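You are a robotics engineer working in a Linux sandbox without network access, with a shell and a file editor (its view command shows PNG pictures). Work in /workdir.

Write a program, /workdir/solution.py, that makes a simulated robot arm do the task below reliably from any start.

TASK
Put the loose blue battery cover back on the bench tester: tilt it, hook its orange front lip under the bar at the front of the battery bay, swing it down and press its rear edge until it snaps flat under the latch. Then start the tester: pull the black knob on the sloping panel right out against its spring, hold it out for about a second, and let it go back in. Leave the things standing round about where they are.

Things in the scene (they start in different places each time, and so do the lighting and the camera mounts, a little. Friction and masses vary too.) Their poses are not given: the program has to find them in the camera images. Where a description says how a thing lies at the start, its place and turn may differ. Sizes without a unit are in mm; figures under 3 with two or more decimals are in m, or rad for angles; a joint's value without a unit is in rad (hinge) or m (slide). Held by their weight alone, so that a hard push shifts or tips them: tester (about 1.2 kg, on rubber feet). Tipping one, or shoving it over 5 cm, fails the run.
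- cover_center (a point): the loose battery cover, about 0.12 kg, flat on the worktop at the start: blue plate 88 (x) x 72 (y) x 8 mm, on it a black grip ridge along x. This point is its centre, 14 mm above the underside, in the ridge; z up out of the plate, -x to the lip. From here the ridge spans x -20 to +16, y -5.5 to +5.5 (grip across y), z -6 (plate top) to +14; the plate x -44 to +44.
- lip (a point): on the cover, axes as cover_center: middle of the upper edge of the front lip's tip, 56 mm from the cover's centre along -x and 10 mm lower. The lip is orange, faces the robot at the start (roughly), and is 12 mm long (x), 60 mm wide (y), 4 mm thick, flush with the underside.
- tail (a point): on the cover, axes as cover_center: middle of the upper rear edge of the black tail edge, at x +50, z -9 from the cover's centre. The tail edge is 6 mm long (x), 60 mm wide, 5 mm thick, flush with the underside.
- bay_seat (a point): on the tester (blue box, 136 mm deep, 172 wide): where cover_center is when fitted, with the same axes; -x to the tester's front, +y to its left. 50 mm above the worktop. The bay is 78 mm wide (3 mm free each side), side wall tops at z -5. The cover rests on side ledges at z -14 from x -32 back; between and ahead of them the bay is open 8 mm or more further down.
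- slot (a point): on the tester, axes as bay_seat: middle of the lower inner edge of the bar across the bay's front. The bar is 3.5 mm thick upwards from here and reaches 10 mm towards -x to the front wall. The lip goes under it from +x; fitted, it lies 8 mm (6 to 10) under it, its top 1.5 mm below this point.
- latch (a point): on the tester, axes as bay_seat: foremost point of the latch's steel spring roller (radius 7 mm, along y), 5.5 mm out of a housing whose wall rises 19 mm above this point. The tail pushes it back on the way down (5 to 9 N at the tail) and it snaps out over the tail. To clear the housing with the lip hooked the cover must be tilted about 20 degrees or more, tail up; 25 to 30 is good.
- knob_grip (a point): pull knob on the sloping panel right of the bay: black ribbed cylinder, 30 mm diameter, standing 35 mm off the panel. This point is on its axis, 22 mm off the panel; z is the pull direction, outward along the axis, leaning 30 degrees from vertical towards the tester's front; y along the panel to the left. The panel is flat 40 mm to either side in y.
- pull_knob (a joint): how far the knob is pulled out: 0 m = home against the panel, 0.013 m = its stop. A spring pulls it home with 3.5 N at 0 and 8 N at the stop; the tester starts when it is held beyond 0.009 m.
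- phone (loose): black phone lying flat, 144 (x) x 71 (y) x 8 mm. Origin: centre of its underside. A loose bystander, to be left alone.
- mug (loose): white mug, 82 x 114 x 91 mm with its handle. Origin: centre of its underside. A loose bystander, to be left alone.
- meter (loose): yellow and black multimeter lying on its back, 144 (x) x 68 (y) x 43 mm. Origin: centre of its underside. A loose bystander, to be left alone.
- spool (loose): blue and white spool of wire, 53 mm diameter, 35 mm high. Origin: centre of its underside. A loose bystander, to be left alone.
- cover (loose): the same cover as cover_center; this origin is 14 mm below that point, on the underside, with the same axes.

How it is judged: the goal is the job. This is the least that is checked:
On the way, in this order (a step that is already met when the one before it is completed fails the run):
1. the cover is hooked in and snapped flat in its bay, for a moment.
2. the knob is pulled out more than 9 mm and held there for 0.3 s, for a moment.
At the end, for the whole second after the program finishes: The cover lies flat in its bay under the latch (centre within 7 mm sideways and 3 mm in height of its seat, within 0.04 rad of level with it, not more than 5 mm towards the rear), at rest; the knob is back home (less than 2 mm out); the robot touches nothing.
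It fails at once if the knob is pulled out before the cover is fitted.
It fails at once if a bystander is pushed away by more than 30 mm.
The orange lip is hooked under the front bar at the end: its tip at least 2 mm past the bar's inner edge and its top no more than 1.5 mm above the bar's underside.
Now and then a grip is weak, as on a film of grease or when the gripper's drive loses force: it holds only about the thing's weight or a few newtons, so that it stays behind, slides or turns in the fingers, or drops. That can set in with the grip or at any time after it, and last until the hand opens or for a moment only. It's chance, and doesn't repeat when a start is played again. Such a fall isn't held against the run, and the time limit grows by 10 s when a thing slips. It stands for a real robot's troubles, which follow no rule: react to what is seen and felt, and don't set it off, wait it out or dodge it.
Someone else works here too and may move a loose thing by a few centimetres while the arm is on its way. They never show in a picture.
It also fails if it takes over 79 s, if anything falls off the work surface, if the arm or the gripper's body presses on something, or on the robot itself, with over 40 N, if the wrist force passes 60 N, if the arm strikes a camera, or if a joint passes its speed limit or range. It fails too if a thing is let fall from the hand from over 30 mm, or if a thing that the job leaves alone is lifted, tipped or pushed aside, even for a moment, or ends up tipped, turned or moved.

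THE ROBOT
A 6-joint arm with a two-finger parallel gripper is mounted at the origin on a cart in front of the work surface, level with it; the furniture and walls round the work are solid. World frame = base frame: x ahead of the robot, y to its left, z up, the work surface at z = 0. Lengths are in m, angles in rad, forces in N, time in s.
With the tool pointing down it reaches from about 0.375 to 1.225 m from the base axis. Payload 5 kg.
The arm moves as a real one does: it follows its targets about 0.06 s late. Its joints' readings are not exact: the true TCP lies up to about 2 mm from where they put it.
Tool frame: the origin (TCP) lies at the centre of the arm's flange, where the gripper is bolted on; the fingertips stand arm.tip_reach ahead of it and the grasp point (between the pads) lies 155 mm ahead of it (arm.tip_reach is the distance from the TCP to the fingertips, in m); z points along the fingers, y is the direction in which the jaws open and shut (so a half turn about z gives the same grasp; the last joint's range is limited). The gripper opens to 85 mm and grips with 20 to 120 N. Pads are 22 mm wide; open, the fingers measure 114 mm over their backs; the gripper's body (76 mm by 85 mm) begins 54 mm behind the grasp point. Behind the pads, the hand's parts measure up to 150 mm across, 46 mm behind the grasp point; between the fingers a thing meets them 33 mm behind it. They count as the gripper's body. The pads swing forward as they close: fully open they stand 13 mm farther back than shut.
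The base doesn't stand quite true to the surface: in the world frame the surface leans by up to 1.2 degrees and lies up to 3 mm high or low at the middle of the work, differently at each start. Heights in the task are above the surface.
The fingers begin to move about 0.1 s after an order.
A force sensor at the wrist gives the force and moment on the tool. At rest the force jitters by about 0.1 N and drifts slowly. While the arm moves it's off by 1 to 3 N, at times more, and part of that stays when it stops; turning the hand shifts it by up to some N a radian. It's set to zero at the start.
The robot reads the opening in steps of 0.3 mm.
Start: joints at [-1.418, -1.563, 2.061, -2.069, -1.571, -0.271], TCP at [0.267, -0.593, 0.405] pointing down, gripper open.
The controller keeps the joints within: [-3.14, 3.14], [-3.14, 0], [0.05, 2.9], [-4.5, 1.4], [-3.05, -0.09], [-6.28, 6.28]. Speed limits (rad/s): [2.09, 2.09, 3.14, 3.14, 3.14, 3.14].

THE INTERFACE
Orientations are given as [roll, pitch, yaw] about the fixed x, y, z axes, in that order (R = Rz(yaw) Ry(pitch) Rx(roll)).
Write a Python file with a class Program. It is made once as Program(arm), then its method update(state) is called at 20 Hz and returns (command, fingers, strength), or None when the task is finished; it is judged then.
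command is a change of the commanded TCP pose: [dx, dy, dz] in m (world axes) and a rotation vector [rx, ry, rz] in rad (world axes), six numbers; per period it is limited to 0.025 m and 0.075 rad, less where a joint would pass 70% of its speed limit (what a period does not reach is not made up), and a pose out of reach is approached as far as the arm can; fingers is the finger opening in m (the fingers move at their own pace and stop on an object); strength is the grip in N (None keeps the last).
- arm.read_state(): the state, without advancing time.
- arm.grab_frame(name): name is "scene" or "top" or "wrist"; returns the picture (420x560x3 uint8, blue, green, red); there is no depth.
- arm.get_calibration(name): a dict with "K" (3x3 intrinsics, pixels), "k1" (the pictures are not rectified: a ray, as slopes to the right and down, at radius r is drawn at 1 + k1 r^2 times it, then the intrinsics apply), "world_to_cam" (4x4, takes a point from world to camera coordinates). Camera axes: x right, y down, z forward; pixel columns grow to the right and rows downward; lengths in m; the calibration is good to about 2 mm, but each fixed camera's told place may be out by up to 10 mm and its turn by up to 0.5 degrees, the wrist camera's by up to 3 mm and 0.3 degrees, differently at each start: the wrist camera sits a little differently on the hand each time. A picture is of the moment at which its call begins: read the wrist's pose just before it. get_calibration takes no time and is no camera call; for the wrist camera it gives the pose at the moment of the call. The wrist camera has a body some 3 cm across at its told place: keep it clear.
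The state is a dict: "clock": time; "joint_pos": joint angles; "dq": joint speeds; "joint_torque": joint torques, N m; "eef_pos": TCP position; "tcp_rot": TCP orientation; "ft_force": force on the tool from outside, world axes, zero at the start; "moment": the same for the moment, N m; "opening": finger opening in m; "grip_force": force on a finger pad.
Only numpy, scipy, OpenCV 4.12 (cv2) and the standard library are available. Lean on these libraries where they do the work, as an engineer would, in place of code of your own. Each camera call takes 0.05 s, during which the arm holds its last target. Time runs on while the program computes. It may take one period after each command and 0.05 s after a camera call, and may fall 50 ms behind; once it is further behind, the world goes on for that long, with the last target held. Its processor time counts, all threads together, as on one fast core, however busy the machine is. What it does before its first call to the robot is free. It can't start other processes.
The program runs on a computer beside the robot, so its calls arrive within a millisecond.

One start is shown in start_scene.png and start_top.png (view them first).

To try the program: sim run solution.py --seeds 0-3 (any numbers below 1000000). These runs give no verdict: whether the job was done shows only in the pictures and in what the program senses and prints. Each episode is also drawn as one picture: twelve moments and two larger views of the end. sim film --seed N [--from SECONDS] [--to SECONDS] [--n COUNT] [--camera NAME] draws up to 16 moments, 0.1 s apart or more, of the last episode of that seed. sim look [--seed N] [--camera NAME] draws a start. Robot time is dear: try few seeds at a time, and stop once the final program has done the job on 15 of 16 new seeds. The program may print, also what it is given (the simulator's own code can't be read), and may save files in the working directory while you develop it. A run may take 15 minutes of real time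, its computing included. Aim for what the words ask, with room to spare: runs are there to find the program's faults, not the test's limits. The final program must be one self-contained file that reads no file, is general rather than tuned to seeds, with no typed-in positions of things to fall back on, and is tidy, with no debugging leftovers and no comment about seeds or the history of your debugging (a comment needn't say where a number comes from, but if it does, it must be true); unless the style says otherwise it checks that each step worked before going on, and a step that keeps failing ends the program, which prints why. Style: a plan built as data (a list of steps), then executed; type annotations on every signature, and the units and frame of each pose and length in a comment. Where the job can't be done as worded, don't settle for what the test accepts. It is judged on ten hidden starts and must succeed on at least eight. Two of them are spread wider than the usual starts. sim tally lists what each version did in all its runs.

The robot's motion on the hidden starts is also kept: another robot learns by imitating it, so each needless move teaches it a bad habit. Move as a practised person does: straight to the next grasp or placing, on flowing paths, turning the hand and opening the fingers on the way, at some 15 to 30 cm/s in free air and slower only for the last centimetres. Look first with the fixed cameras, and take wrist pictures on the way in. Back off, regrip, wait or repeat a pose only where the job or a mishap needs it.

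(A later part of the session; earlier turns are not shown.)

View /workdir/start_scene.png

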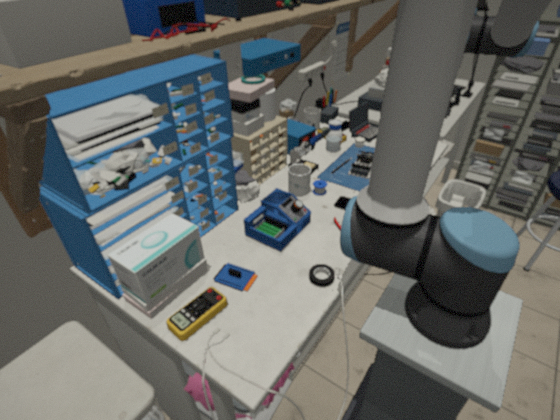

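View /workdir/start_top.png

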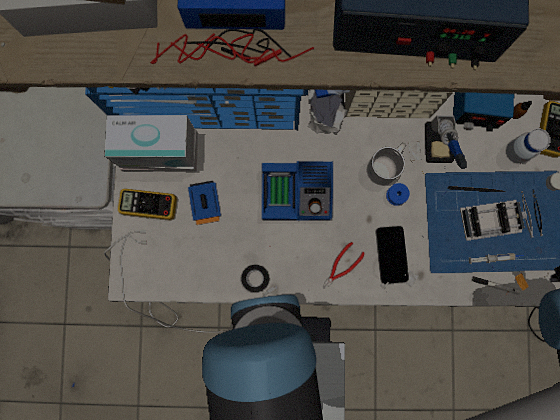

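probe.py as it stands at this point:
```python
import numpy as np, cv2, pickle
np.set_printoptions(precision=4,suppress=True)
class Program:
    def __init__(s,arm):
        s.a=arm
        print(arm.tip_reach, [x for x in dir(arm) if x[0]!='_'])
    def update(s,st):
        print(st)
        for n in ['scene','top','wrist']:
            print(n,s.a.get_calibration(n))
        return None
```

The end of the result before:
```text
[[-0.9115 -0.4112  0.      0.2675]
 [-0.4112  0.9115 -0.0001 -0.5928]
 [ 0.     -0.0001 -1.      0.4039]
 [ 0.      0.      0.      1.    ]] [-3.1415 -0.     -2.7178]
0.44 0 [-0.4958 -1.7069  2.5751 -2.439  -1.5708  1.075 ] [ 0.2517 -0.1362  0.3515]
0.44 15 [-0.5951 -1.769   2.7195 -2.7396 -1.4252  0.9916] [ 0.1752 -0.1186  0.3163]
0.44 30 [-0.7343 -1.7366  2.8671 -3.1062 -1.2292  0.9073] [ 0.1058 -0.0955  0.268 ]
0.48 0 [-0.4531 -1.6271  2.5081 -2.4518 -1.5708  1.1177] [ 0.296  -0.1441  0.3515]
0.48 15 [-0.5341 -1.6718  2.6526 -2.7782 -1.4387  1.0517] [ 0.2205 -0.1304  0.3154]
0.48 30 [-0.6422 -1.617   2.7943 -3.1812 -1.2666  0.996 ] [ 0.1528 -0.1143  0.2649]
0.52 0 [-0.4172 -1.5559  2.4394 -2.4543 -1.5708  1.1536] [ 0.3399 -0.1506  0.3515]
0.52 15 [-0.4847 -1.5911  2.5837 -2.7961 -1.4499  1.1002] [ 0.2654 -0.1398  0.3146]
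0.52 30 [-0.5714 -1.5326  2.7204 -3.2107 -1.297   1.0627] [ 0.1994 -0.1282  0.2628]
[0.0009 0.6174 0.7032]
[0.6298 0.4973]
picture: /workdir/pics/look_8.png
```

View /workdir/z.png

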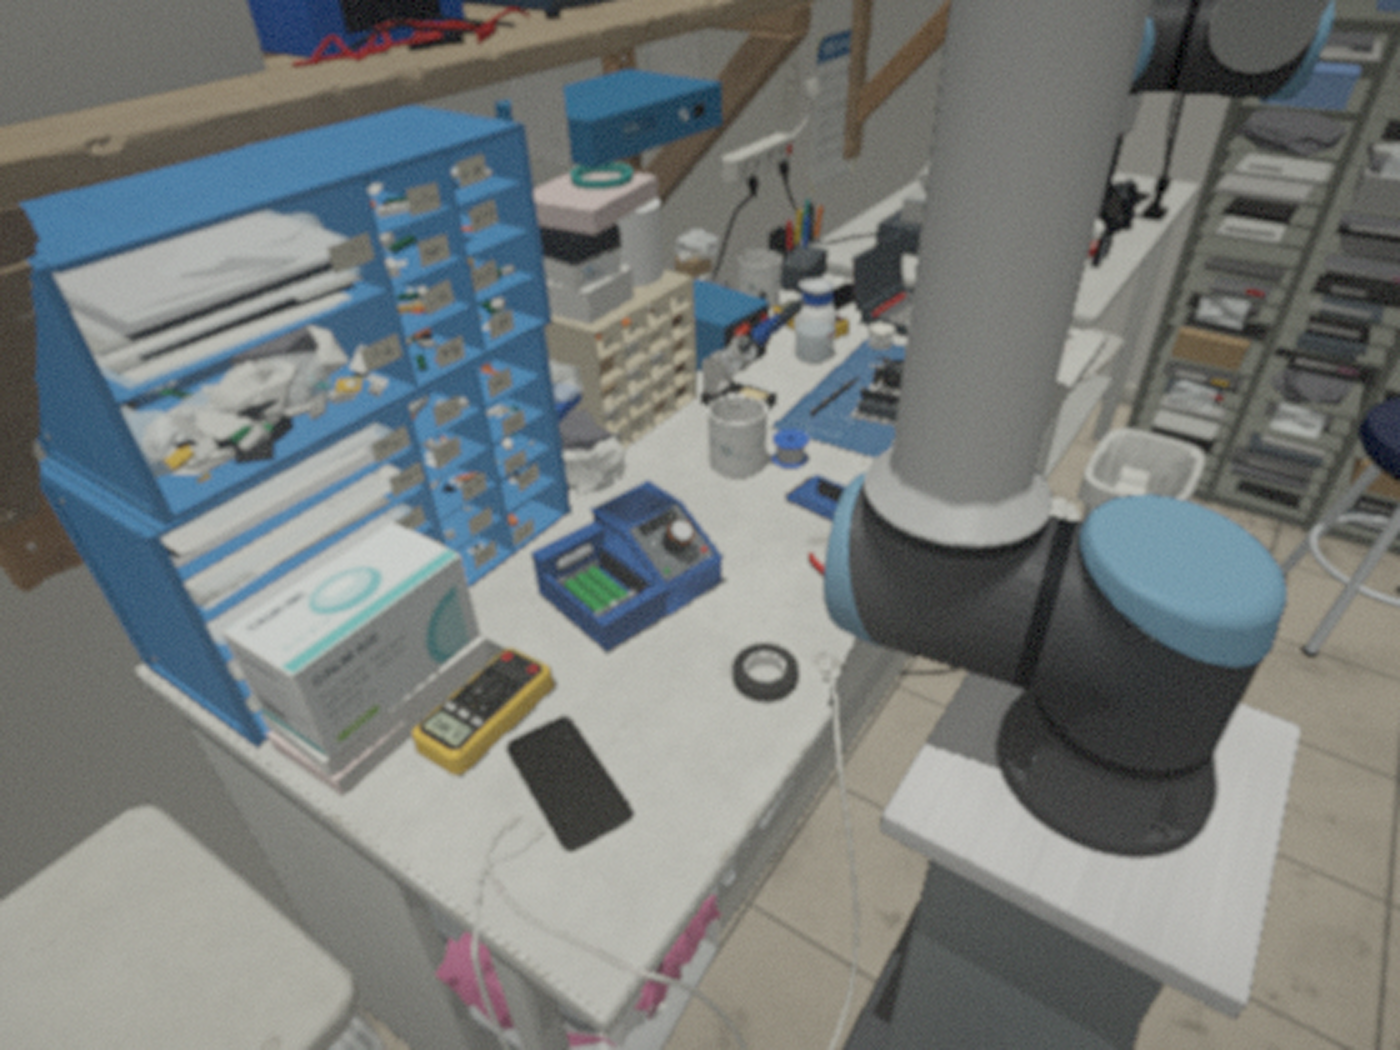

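```bash
cd /workdir; mkdir -p data; cat > probe.py <<'E'
import numpy as np, cv2, pickle
from scipy.spatial.transform import Rotation as Ro
np.set_printoptions(precision=4,suppress=True)
def ori(yaw,tilt,roll=0):
    return Ro.from_euler('z',yaw,degrees=True)*Ro.from_euler('y',-tilt,degrees=True)*Ro.from_euler('x',roll,degrees=True)*Ro.from_matrix(np.diag([-1.,1,-1]))
class Program:
    def __init__(s,arm):
        s.a=arm; s.g=s.run(); s.f=.03; s.D=[]
    def update(s,st):
        s.st=st
        return next(s.g,None)
    def mv(s,g,R,T=None):
        p=np.array(g)-R.apply([0,0,.155]); dp=p-s.p; dr=(R*s.R.inv()).as_rotvec()
        n=int(max(np.linalg.norm(dp)/.2,np.linalg.norm(dr)/.7,.5)*20)
        u=np.linspace(0,1,n+1);u=u*u*(3-2*u)
        for d in np.diff(u): yield np.r_[dp*d,dr*d],s.f,60
        s.p,s.R=p,R
        for i in range(5): yield np.zeros(6),s.f,60
        print(s.st['clock'],s.st['eef_pos']-p,(Ro.from_euler('xyz',s.st['tcp_rot'])*R.inv()).as_rotvec(),s.st['ft_force'],s.st['joint_pos'])
    def snap(s,n='wrist'):
        st=s.a.read_state();c=s.a.get_calibration(n);s.D.append((n,st,c,s.a.grab_frame(n)))
    def run(s):
        s.p=s.st['eef_pos'].copy();s.R=Ro.from_euler('xyz',s.st['tcp_rot'])
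        s.snap('top');s.snap('scene');s.snap()
        c=s.D[0][2];W=c['world_to_cam'];K=c['K']
        def bp(u,v,z):
            r=W[:3,:3].T@np.array([(u-K[0,2])/K[0,0],(v-K[1,2])/K[0,0],1]);o=-W[:3,:3].T@W[:3,3];return o+r*(z-o[2])/r[2]
        b=bp(260,185,.03);cv=bp(388,235,.01);print(b,cv)
        for dz in (.13,.06):
            yield from s.mv(cv+[0,0,dz],ori(-7,-12));s.snap()
        yield from s.mv(cv+[0,0,.14],ori(-7,-12))
        for d,yaw,t,r in [((0,-.1,.13),-15,-12,0),((0,0,.12),-15,-12,0),((.03,-.03,.12),-15,0,0),((.05,-.04,.11),-15,15,0),((.03,-.03,.12),-80,0,0),((0,-.05,.12),-150,-10,0),((.0,-.02,.12),-60,0,0),((0.02,-.02,.12),50,0,0),((0,0,.1),-15,0,0),((0,0,.06),-15,0,0)]:
            yield from s.mv(b+d,ori(yaw,t,r));s.snap()
        pickle.dump(s.D,open('data/p0.pk','wb'))
E
sim run probe.py --seeds 0; python3 -c "
import pickle,cv2,numpy as np
D=pickle.load(open('data/p0.pk','rb'));I=[d[3] for d in D[3:]]
cv2.imwrite('m.png',np.vstack([np.hstack(I[i:i+3]) for i in (0,3,6,9)]))"
```

View /workdir/m.png

```text
seed 0: ran (22.5 s)
  peaks (forces smoothed over 0.04 s; joint_speed as a share of its limit): {'wrist_N': 2.49, 'joint_speed': 0.44}
  printed:
    [0.5465 0.0795 0.03  ] [ 0.421  -0.2442  0.01  ]
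    3.4 [ 0.  0. -0.] [-0.  0.  0.] [ 1.6184 -5.3183 -0.587 ] [-0.8131 -1.6449  2.3436 -2.1072 -1.7037  2.4615]
    4.2 [-0.      0.     -0.0001] [ 0.0001  0.0001 -0.    ] [ 1.6663 -5.0705 -0.4643] [-0.8131 -1.5282  2.4038 -2.2839 -1.7037  2.4615]
    5.0 [0.     0.     0.0001] [-0.0001 -0.0001  0.    ] [ 1.5903 -5.1619 -0.7086] [-0.8131 -1.6594  2.3337 -2.0829 -1.7037  2.4615]
    6.5 [ 0.  0. -0.] [0.     0.     0.0001] [ 1.3161 -5.3789 -0.5623] [-0.3515 -1.5662  2.2117 -2.0077 -1.5894  3.0538]
    7.3 [-0.      0.0001 -0.    ] [0.     0.     0.0001] [ 1.3634 -5.4527 -0.5804] [-0.1843 -1.5496  2.2169 -2.0293 -1.5547  3.2173]
    8.1 [-0. -0. -0.] [ 0.  0. -0.] [ 1.5466 -5.3246  0.0082] [-0.2198 -1.5724  2.283  -2.2814 -1.5708  3.1836]
    8.9 [-0.  0. -0.] [ 0.  0. -0.] [ 1.347  -5.474   0.6073] [-0.2247 -1.5664  2.4    -2.666  -1.5804  3.1775]
    10.85 [ 0. -0.  0.] [ 0. -0. -0.] [-1.9053 -6.0468 -0.0606] [-0.2198 -1.5724  2.283  -2.2814 -1.5708  4.318 ]
    12.9 [-0. -0.  0.] [-0. -0. -0.] [-3.5951 -2.5678 -0.407 ] [-0.3396 -1.6761  2.4204 -2.4293 -1.4385  5.4276]
    15.45 [-0.  0. -0.] [0. 0. 0.] [-0.888  -6.3256  0.0194] [-0.2136 -1.6232  2.3318 -2.2794 -1.5708  3.9752]
    18.45 [ 0.  0. -0.] [ 0.  0. -0.] [ 2.3139 -2.3291 -0.0866] [-0.2058 -1.588   2.2983 -2.2812 -1.5708  2.0631]
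    20.35 [-0.  0. -0.] [0. 0. 0.] [ 1.5197 -5.4535  0.0371] [-0.1761 -1.5883  2.3459 -2.3283 -1.5708  3.2273]
    21.15 [-0. -0. -0.] [ 0.      0.0001 -0.    ] [ 1.5309 -5.399  -0.0149] [-0.1761 -1.5212  2.3785 -2.428  -1.5708  3.2273]
seed 0 drawn, picture: /workdir/pics/film_2_0.png
1 run
```

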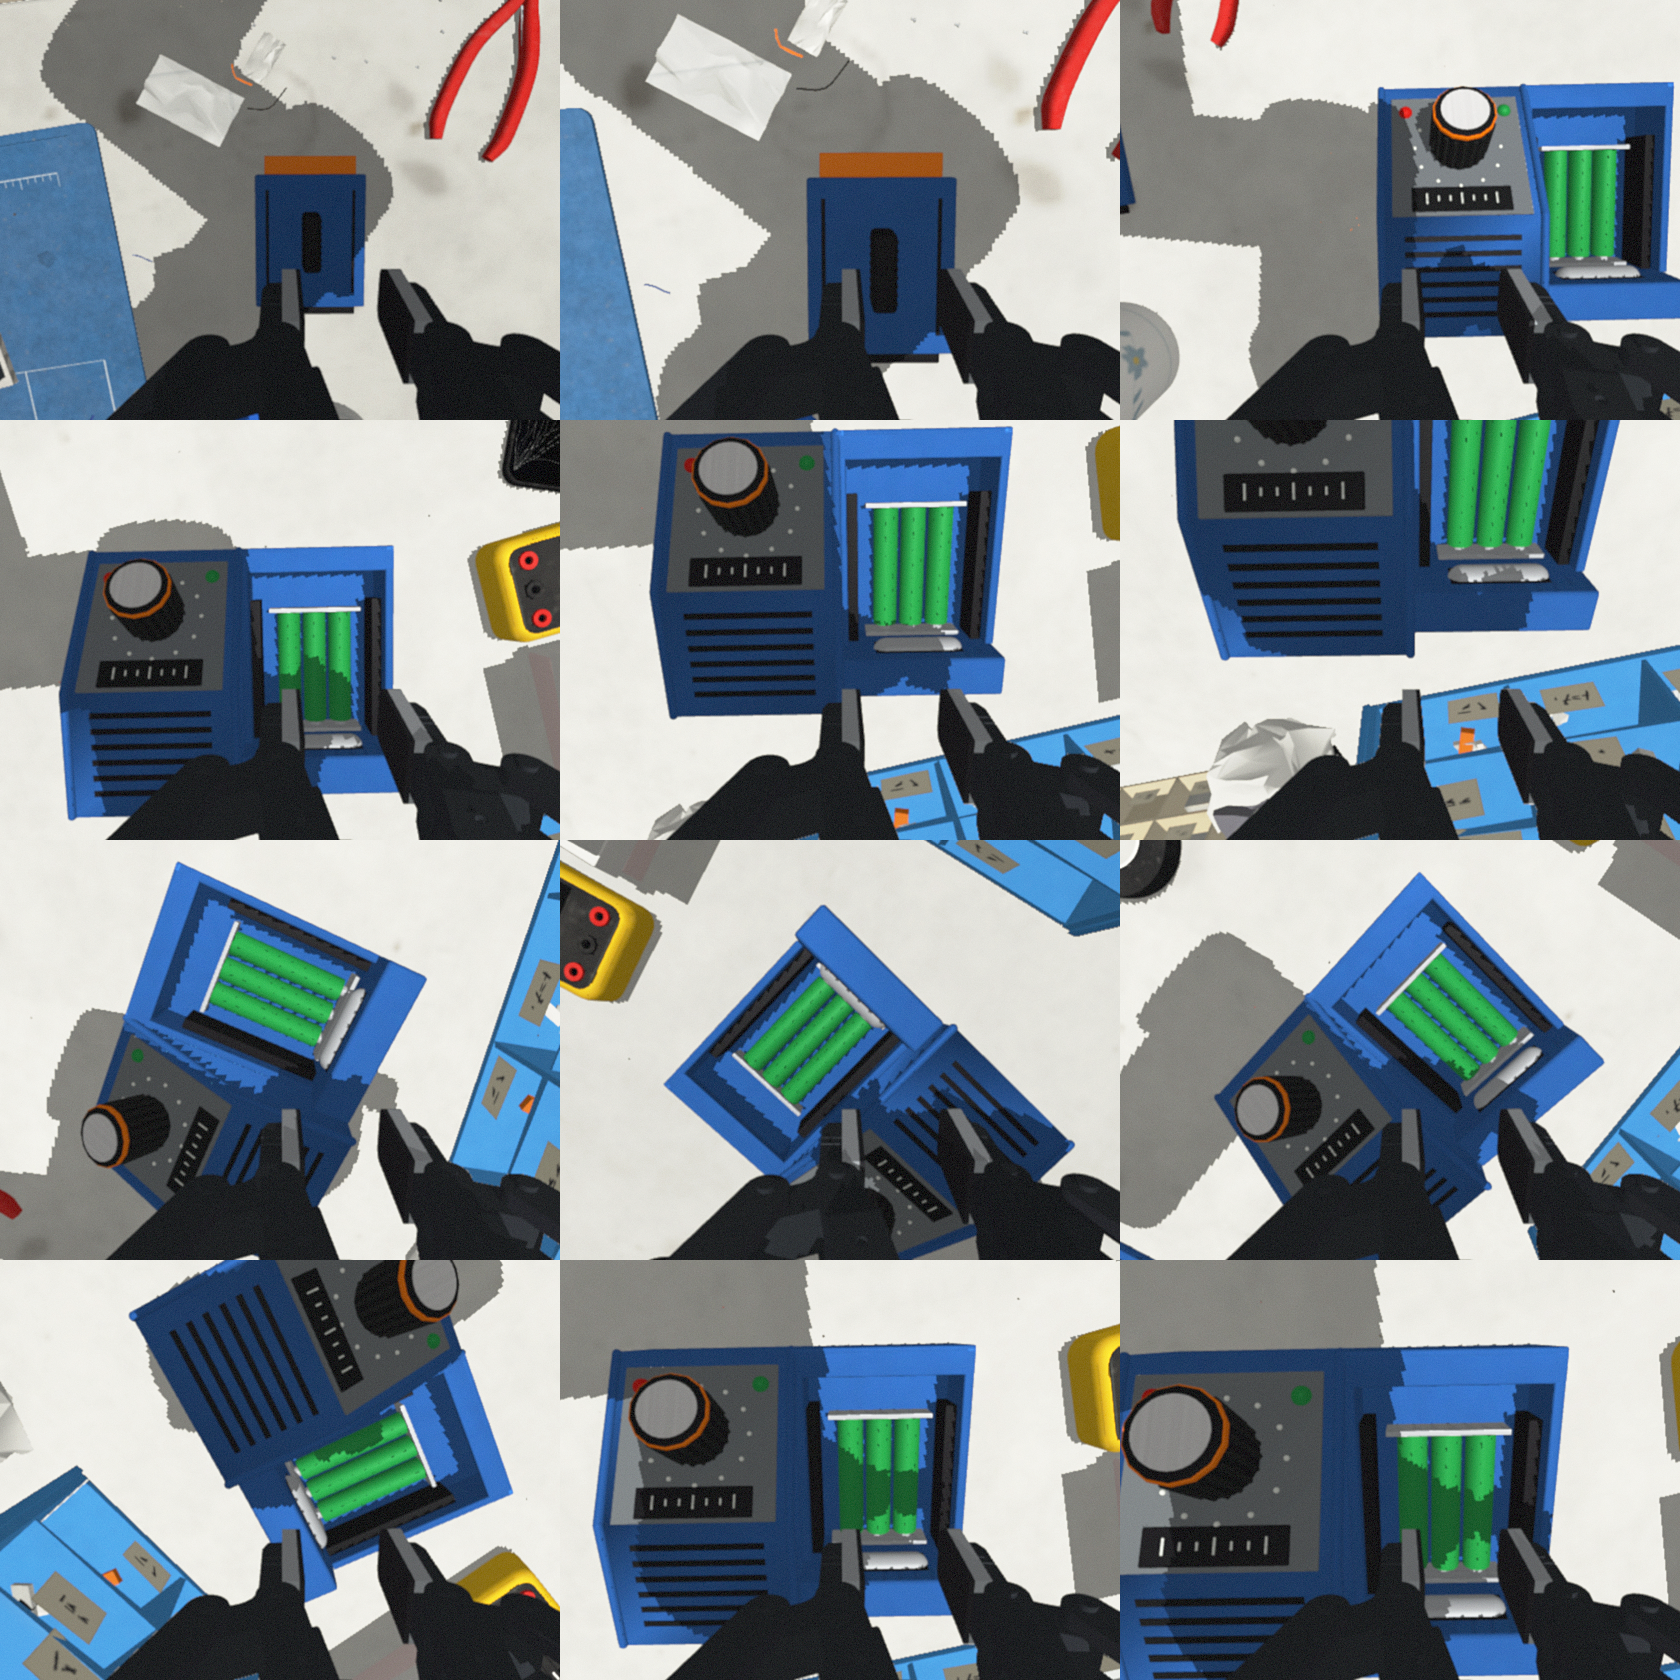

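```bash
cd /workdir; python3 -c "
import pickle,cv2,numpy as np
D=pickle.load(open('data/p0.pk','rb'));I=[d[3] for d in D[3:]]
for k in (2,4,6,7,9,10,1):
    a=(255*(I[k]/255.)**.6).astype('uint8')
    cv2.imwrite(f'z{k}.png',cv2.resize(a,None,fx=3,fy=3,interpolation=cv2.INTER_CUBIC))"
```

View /workdir/z4.png

View /workdir/z2.png

View /workdir/z6.png

View /workdir/z7.png

View /workdir/z9.png

View /workdir/z1.png

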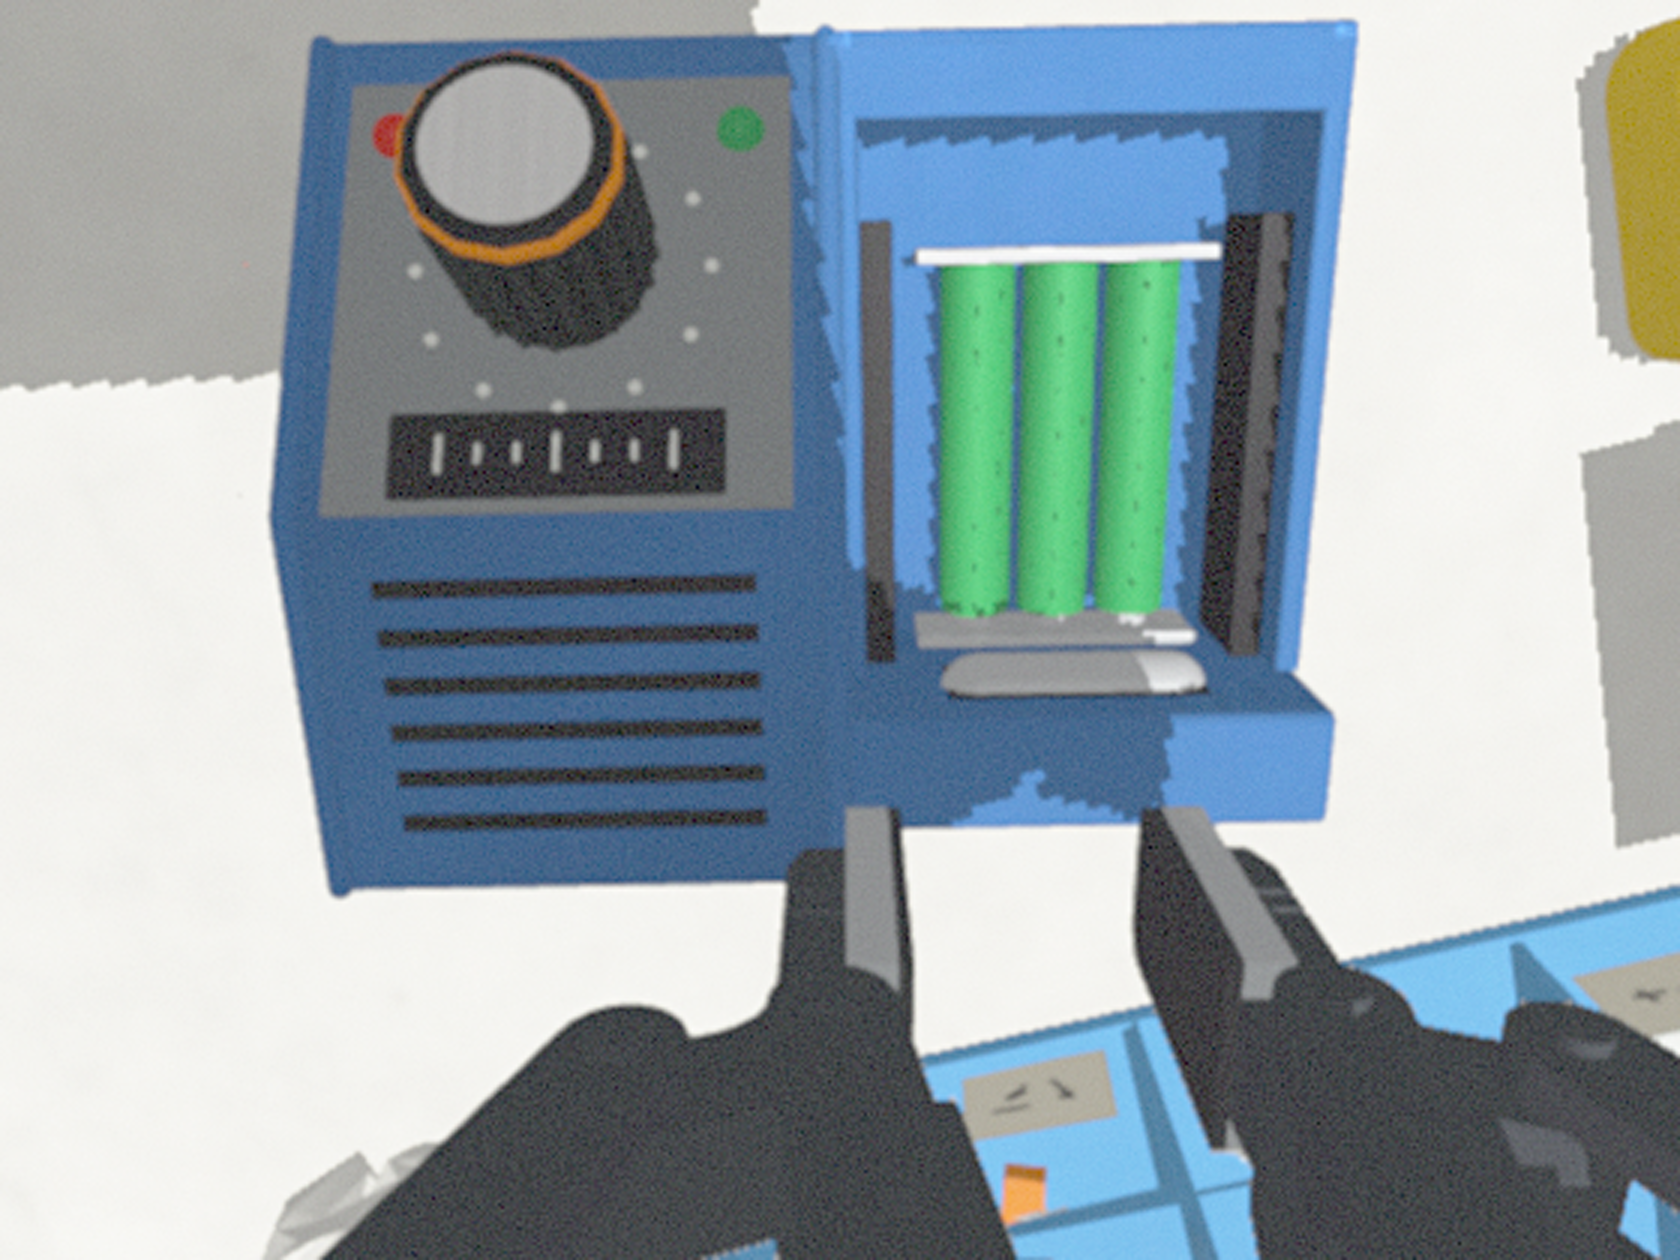

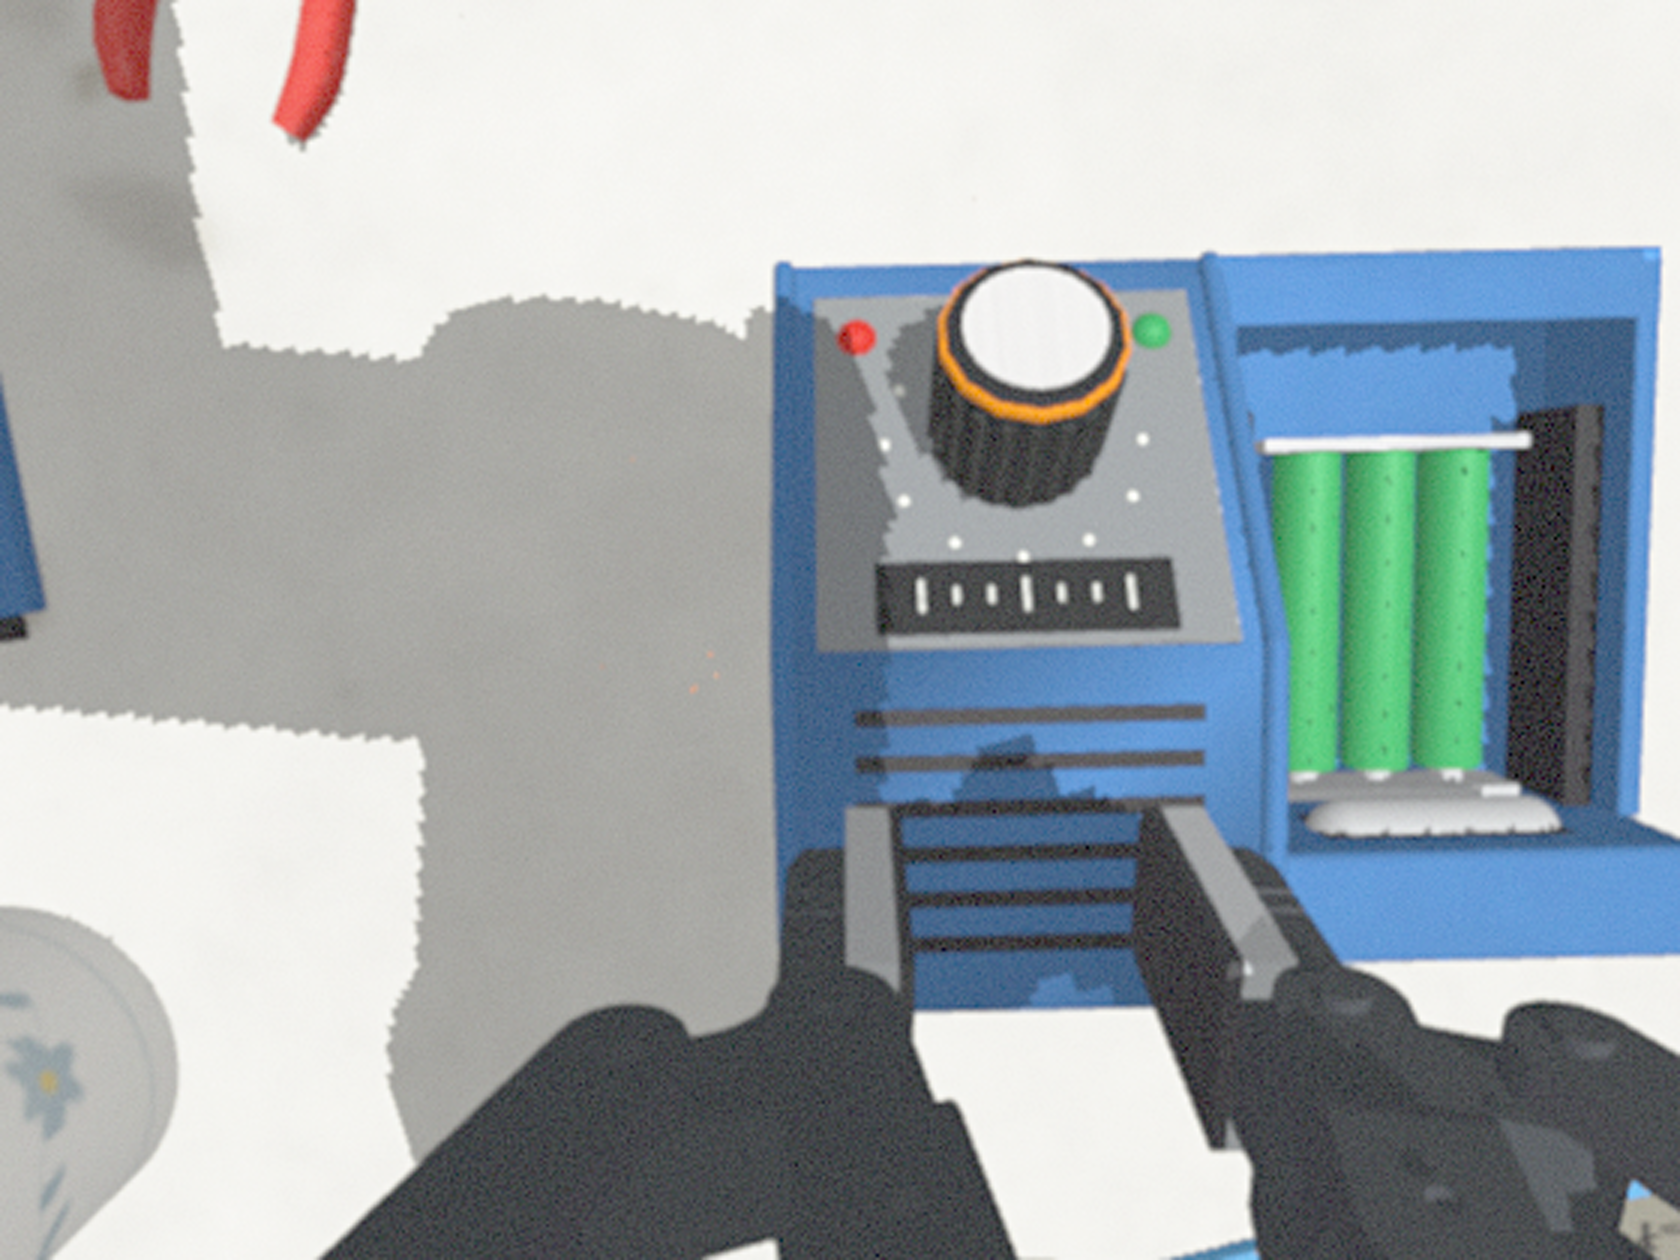

